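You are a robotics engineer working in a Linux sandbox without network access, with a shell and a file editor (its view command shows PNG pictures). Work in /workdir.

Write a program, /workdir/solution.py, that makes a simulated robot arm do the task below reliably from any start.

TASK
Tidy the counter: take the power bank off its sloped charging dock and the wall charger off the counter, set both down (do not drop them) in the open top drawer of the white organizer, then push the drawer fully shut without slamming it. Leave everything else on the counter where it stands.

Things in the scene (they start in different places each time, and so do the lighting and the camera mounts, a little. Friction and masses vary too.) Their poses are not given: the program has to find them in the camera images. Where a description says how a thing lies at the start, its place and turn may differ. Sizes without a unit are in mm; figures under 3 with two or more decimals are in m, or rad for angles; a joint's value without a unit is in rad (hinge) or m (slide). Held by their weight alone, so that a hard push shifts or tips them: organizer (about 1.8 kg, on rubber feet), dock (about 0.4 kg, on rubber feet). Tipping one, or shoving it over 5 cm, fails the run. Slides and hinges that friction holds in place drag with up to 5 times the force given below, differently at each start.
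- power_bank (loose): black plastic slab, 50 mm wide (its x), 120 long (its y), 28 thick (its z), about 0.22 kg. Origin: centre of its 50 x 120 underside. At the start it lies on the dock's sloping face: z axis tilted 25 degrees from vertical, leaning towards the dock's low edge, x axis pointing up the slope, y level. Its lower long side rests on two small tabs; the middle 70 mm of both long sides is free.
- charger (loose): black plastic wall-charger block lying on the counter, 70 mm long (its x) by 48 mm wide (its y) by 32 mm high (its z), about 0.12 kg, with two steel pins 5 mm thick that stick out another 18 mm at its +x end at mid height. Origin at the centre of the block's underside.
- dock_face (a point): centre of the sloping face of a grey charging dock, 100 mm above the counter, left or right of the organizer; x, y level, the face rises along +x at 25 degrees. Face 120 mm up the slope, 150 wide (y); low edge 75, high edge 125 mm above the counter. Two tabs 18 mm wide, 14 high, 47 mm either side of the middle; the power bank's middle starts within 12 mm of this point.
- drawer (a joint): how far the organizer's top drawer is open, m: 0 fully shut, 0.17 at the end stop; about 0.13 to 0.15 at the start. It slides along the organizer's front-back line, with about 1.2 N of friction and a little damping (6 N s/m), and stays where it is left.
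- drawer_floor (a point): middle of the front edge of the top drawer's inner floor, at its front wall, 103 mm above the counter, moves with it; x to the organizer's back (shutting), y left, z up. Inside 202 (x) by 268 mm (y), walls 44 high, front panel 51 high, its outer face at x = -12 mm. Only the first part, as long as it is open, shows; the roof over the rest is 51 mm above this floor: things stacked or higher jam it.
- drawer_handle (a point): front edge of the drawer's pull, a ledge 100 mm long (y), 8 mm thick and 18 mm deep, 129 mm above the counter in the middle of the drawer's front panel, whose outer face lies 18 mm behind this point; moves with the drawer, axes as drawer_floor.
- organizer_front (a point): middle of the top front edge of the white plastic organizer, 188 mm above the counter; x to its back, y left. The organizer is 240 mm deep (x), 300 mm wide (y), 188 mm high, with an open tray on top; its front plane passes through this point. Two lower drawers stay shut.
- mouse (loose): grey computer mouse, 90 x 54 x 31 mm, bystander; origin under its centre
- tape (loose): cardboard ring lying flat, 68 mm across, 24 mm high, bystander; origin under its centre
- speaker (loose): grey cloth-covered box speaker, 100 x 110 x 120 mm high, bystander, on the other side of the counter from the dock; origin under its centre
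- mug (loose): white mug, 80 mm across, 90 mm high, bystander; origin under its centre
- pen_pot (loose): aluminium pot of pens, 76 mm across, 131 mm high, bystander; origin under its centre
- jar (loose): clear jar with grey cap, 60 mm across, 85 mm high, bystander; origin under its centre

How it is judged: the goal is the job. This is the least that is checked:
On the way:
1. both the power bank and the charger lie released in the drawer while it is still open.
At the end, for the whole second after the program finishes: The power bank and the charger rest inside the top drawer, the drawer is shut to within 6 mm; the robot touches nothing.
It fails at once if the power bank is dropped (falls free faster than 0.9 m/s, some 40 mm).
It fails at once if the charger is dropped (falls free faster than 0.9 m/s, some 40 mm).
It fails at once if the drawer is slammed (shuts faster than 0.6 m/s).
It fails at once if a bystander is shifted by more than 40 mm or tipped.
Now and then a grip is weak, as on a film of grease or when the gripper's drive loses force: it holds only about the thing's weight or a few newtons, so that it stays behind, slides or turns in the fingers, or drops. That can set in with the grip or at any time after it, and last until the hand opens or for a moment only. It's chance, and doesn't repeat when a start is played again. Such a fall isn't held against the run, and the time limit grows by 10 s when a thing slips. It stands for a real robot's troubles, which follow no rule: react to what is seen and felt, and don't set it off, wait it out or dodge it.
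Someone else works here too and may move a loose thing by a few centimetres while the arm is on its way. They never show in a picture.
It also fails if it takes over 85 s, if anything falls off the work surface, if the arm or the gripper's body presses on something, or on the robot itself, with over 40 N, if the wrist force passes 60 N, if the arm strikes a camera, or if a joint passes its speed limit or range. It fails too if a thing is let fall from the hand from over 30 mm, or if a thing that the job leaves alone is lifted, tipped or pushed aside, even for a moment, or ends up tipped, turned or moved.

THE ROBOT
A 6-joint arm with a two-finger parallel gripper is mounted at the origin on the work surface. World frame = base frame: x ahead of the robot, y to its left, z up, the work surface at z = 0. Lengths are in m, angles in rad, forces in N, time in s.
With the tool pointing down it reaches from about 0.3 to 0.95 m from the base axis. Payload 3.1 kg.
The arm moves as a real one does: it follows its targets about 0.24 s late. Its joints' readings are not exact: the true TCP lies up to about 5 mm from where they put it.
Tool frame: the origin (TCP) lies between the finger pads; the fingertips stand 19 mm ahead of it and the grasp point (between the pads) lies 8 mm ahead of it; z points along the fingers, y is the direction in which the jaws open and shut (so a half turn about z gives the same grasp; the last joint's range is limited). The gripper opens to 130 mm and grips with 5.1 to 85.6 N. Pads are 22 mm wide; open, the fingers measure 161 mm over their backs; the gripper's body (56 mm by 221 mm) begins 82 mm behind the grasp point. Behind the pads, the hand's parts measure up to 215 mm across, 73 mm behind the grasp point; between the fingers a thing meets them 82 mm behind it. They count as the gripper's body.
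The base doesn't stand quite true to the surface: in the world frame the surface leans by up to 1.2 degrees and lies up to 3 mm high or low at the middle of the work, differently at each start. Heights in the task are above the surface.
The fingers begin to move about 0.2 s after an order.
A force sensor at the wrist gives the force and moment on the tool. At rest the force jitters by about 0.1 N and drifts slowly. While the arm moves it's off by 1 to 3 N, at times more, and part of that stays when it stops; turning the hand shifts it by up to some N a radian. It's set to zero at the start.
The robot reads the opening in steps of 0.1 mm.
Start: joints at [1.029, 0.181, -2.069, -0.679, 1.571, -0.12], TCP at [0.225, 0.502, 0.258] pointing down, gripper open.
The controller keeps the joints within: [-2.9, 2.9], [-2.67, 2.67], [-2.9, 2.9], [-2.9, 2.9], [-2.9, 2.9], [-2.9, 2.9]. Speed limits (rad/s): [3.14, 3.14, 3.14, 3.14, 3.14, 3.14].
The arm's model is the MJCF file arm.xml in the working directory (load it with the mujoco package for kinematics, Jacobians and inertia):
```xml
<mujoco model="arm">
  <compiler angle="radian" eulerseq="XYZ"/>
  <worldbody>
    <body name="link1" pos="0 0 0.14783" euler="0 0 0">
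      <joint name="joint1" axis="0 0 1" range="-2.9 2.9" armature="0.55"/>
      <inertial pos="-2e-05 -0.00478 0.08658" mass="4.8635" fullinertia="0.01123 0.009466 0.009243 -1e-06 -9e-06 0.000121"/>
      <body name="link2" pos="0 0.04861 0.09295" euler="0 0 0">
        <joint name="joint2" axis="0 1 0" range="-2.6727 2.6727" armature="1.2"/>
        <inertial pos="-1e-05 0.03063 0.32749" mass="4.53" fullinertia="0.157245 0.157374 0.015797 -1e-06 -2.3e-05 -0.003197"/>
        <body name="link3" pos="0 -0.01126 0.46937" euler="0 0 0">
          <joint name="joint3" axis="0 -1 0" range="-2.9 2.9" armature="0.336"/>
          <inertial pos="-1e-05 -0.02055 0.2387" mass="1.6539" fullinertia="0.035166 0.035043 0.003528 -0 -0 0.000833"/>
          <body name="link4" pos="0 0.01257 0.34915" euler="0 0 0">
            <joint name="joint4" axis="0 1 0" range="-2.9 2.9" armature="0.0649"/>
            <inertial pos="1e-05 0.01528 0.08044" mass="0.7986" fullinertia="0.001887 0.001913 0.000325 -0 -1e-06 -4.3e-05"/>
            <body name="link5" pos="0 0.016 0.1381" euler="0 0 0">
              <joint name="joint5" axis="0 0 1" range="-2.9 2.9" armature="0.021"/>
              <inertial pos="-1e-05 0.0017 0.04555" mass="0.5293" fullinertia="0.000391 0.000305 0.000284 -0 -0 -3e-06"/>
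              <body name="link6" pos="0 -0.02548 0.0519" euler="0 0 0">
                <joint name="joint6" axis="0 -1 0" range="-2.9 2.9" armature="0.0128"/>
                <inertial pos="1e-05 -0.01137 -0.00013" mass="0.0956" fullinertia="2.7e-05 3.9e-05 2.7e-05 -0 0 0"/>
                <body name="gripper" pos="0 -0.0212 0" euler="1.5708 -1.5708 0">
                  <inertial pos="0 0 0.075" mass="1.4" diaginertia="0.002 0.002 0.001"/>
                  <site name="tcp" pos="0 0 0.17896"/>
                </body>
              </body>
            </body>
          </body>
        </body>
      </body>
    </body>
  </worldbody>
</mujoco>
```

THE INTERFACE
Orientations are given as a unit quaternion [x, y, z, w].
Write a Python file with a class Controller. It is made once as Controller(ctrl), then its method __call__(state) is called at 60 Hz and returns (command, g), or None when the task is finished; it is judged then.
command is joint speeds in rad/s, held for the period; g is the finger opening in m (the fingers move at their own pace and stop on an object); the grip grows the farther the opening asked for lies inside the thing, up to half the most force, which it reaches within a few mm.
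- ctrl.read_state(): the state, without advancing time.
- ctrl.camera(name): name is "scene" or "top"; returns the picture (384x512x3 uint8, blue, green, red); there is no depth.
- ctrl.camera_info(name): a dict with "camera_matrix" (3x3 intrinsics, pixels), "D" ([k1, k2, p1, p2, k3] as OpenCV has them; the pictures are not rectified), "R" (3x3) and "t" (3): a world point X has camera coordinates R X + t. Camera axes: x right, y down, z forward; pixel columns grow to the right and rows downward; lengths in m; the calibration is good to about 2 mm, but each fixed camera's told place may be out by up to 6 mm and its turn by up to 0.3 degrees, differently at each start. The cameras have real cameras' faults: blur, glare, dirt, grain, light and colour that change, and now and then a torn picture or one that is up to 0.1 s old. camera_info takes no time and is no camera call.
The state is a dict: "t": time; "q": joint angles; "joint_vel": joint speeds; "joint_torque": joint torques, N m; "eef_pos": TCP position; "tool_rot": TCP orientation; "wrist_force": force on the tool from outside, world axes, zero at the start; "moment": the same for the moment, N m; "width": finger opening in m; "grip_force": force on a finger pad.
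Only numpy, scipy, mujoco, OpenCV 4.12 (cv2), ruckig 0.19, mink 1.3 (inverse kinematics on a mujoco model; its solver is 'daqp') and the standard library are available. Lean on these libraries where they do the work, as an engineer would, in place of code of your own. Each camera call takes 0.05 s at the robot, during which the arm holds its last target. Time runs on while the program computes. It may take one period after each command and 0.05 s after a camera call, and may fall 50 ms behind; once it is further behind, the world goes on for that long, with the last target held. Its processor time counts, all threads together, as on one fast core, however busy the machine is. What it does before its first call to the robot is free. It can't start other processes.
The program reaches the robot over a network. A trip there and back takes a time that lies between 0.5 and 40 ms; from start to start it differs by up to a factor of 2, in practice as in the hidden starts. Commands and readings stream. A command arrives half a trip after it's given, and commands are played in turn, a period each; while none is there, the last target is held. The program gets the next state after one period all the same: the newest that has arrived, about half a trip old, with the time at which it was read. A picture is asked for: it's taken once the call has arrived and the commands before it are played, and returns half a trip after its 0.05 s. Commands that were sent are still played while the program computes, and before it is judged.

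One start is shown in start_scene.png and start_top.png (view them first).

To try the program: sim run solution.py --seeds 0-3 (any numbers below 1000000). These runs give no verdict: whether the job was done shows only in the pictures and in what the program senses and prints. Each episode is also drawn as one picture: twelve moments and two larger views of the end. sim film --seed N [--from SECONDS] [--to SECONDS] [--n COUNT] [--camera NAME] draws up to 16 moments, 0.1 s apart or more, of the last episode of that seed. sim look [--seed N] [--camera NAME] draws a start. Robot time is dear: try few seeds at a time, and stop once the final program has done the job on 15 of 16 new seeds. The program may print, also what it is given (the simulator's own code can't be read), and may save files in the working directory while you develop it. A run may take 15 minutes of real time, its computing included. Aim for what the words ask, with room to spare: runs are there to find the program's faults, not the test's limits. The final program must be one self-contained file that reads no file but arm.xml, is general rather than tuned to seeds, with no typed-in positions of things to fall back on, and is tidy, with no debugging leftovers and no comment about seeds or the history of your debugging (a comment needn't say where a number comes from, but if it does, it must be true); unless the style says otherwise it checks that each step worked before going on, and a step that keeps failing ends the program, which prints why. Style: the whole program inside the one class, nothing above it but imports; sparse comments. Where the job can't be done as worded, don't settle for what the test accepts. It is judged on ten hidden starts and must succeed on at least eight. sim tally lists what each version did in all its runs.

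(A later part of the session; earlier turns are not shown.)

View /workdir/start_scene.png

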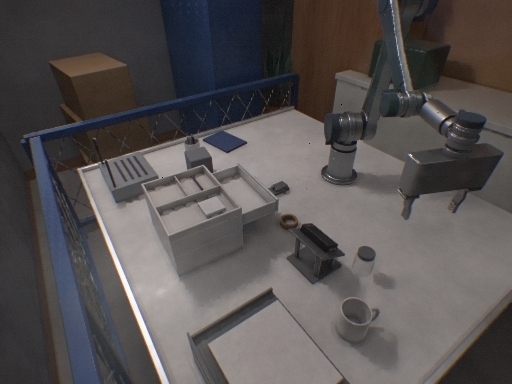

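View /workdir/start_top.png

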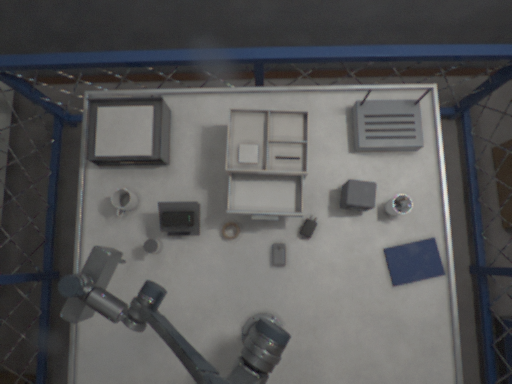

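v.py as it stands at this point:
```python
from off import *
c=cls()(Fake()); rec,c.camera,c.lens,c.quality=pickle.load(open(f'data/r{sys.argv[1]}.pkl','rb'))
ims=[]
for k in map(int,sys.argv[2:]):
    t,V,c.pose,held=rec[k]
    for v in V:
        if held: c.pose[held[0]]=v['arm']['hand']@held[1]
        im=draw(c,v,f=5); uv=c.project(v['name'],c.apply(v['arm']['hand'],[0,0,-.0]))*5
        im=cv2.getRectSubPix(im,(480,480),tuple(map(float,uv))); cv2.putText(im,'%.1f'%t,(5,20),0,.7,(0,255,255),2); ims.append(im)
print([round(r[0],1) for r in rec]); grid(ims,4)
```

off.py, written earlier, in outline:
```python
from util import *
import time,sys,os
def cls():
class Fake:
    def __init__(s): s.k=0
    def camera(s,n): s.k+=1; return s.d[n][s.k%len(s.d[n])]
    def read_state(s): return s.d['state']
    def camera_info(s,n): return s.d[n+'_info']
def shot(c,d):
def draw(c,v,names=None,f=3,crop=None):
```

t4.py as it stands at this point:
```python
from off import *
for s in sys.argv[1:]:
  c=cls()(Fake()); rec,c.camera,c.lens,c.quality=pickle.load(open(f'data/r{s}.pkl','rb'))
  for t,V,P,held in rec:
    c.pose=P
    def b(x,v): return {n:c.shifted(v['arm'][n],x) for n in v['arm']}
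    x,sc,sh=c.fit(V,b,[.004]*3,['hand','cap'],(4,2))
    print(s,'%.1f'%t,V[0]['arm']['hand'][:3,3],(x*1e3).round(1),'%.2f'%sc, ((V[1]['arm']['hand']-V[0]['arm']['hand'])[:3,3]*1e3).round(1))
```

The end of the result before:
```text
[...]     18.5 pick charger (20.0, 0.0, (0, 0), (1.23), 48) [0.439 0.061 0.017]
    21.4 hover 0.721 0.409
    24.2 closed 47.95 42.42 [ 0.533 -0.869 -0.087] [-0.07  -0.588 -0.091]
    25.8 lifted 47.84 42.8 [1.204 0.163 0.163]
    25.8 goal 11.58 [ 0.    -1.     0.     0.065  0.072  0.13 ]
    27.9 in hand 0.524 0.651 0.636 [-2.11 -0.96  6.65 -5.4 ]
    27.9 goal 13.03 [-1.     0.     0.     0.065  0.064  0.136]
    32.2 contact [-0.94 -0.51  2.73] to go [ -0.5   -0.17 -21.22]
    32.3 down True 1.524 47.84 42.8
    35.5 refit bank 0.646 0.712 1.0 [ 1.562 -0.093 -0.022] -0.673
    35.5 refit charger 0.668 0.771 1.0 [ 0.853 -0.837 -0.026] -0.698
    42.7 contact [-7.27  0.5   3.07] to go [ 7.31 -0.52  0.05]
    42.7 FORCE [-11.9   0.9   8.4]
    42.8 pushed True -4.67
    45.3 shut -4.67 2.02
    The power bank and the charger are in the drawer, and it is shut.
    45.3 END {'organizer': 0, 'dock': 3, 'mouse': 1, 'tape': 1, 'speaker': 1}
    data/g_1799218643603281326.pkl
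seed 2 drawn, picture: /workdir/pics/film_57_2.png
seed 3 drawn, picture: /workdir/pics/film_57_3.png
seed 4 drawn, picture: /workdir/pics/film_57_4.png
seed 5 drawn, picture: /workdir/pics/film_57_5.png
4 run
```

```bash
cd /workdir; python v.py 4 3 6 7 8 9 11; cp pics/z.png pics/z2.png; python v.py 2 2 3 9 11 13 16
```

View /workdir/pics/z2.png

View /workdir/pics/z.png

```text
[0.0, 2.2, 6.6, 12.4, 18.3, 21.6, 28.4, 35.9, 37.4, 46.7, 48.1, 56.0, 57.5, 65.4, 65.7]
[0.0, 2.2, 6.5, 12.4, 20.4, 26.7, 29.6, 35.7, 42.3, 47.7, 49.2, 53.8, 57.0, 63.4, 69.8, 71.8, 80.6, 80.9]
```

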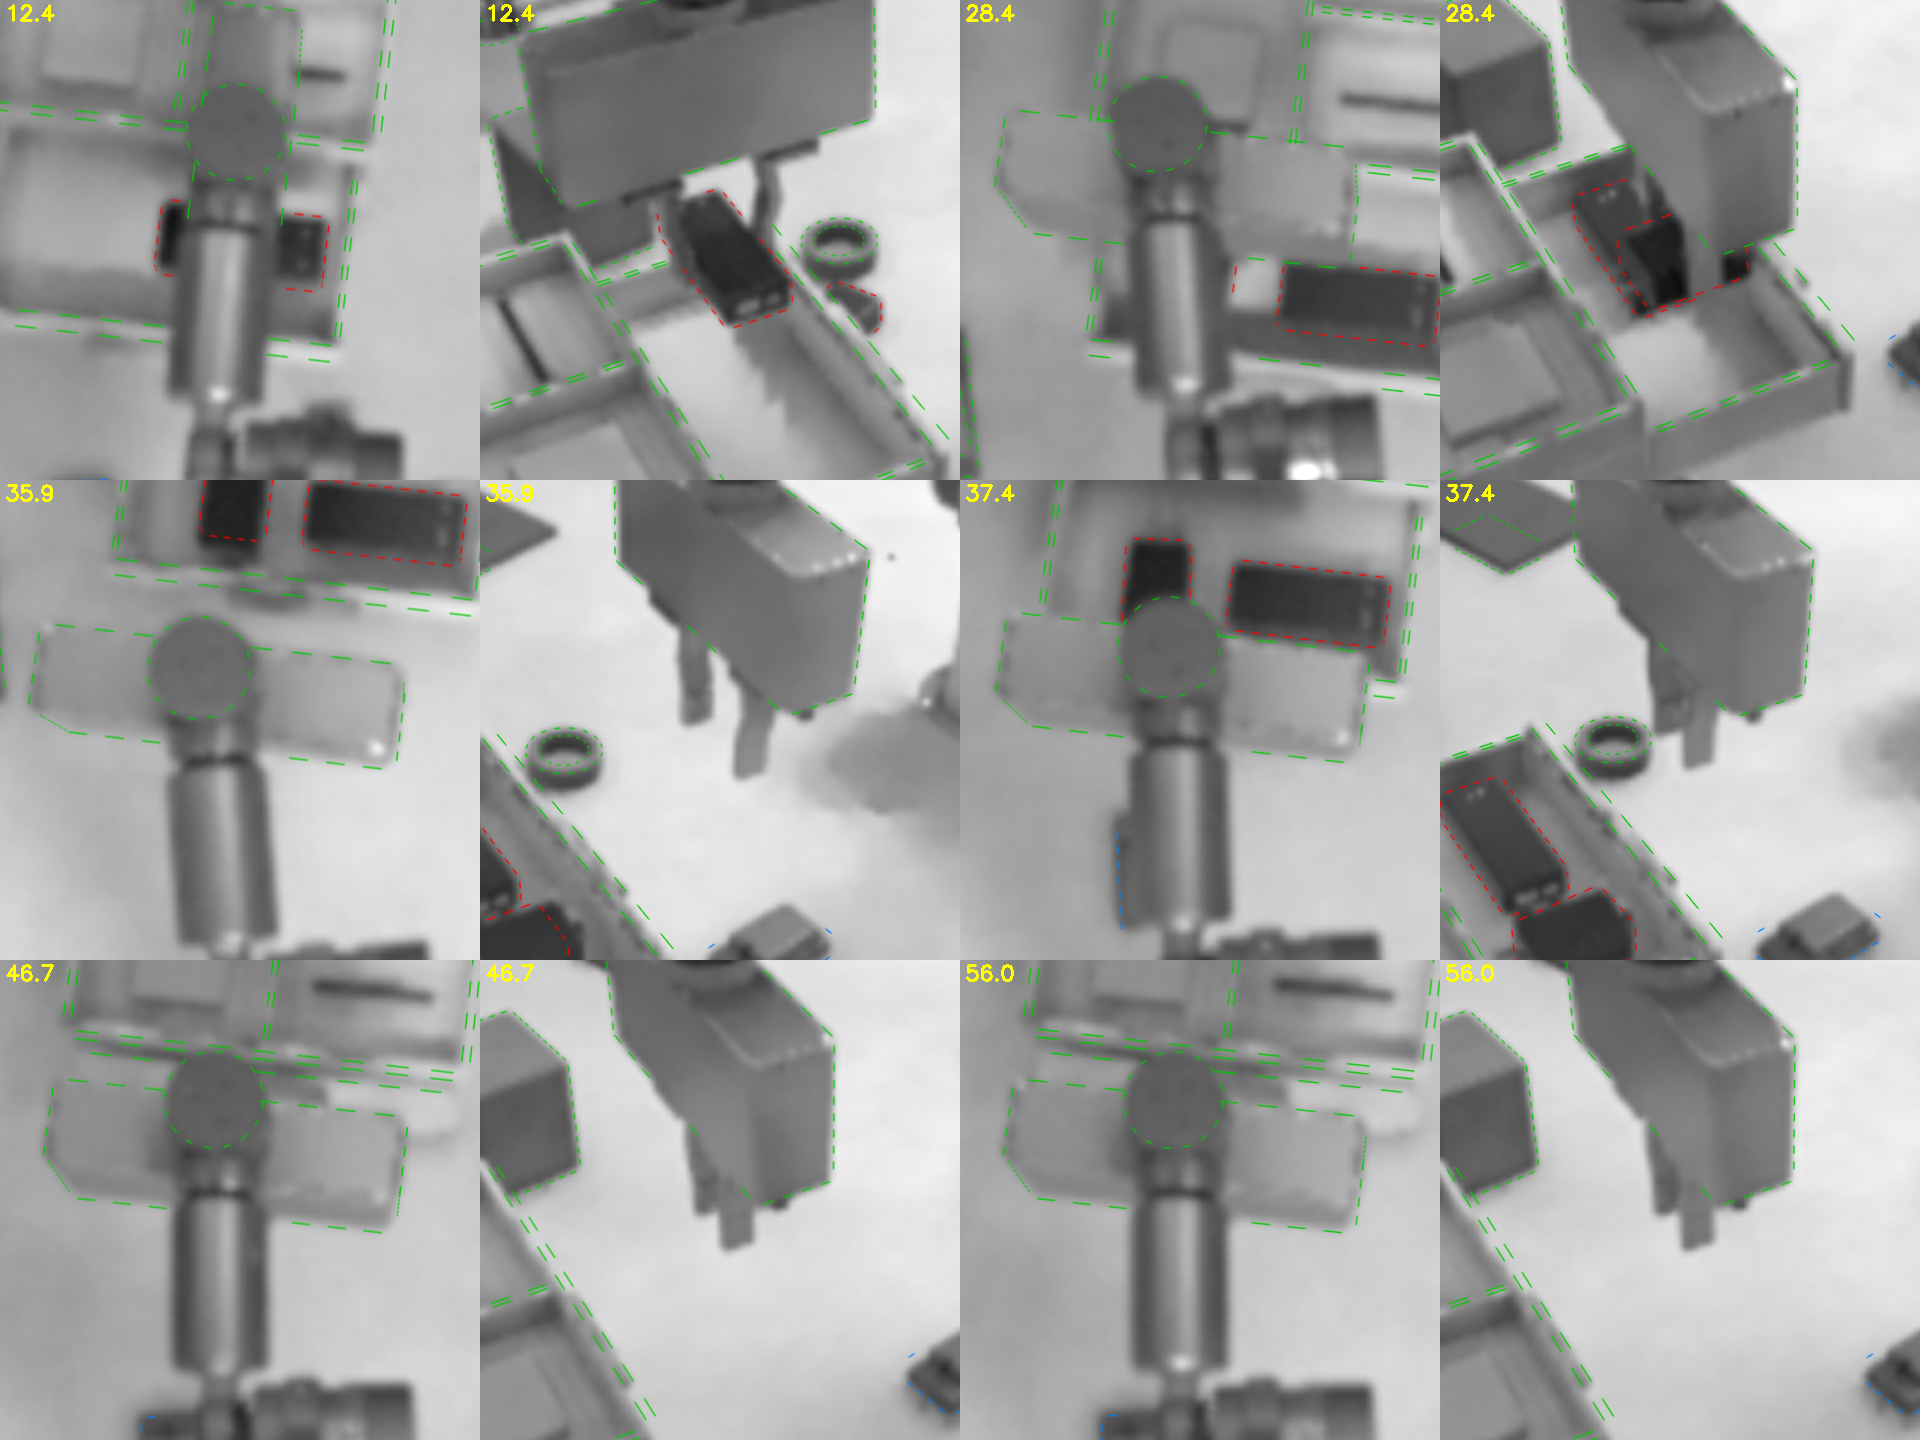

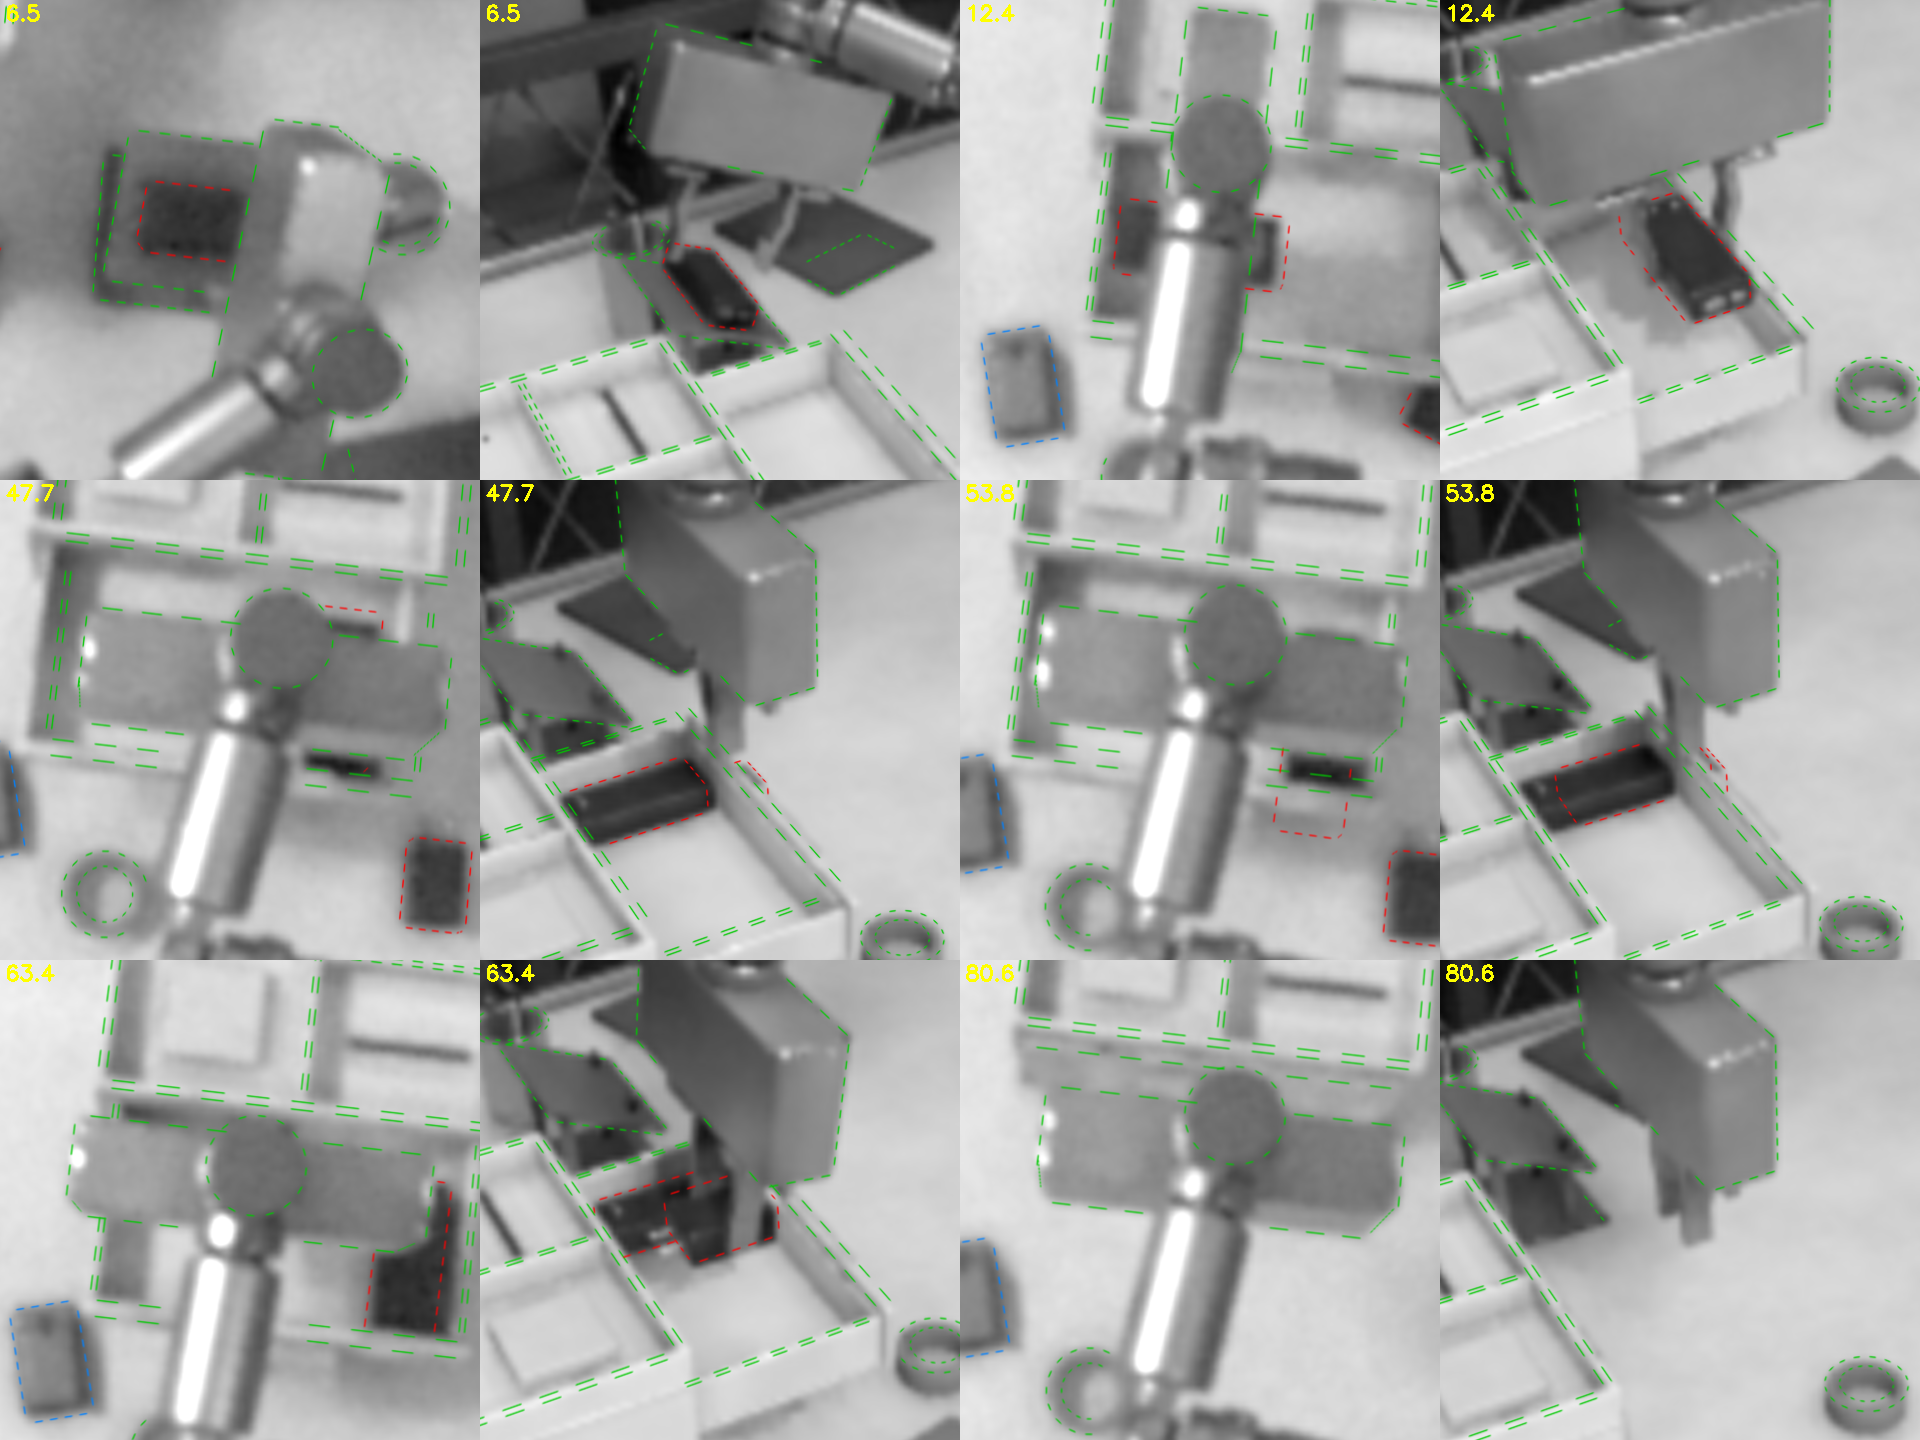

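```bash
cd /workdir; cat > t6.py <<'E'
from off import *
acc={}
for s in (2,3,4,5):
  c=cls()(Fake()); rec,c.camera,c.lens,c.quality=pickle.load(open(f'data/r{s}.pkl','rb'))
  for V,P in((rec[0][1],rec[2][2]),(rec[-3][1],rec[-3][2])):
   for v in V:
    for n in('bank','charger','drawer'):
        e=c.visible_edges(v['name'],{**P,**v['arm']},[n])
        if not len(e['uv']): continue
        p=c.edge_profiles(v['image'],e,2.5); k=p.argmax(1)
        dist=np.linalg.norm(c.apply(c.camera[v['name']],P[n][:3,3]))/c.lens[v['name']][0][0,0]*1000
        for l,kk,pp in zip(e['local'],k,p):
            if pp[kk]>.04 and 0<kk<10:
                f=.5*(pp[kk-1]-pp[kk+1])/(pp[kk-1]-2*pp[kk]+pp[kk+1])
                if n=='drawer': key='outer' if l[0]<-.01 else 'inner' if l[0]<.001 else 'side'
                else: j=abs(l[:2]/c.HALF[n][:2]).argmax(); key='xy'[j]+('+' if l[j]>0 else '-')
                acc.setdefault((n,v['name'],key),[]).append((kk+f-5)/2*dist)
for k in sorted(acc): print(k,len(acc[k]),np.median(acc[k]).round(1),np.std(acc[k]).round(1))
E
python t6.py
```

```text
('bank', 'scene', 'x+') 58 -2.2 2.6
('bank', 'scene', 'x-') 69 -0.9 1.2
('bank', 'scene', 'y+') 33 0.0 2.6
('bank', 'scene', 'y-') 31 -1.3 1.1
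('bank', 'top', 'x+') 64 0.0 2.2
('bank', 'top', 'x-') 53 -0.3 3.6
('bank', 'top', 'y+') 36 -0.7 2.8
('bank', 'top', 'y-') 29 1.2 3.1
('charger', 'scene', 'x+') 14 -0.5 1.8
('charger', 'scene', 'x-') 29 -1.2 1.5
('charger', 'scene', 'y+') 23 -1.0 2.9
('charger', 'scene', 'y-') 30 -2.6 1.3
('charger', 'top', 'x+') 24 -2.7 2.8
('charger', 'top', 'x-') 32 -0.9 1.5
('charger', 'top', 'y+') 40 -2.4 1.5
('charger', 'top', 'y-') 37 -1.2 1.2
('drawer', 'scene', 'inner') 62 -1.4 2.1
('drawer', 'scene', 'outer') 38 -1.9 1.6
('drawer', 'scene', 'side') 84 1.4 1.8
('drawer', 'top', 'inner') 24 0.0 0.8
('drawer', 'top', 'outer') 33 -0.3 2.6
('drawer', 'top', 'side') 100 1.3 2.6
```

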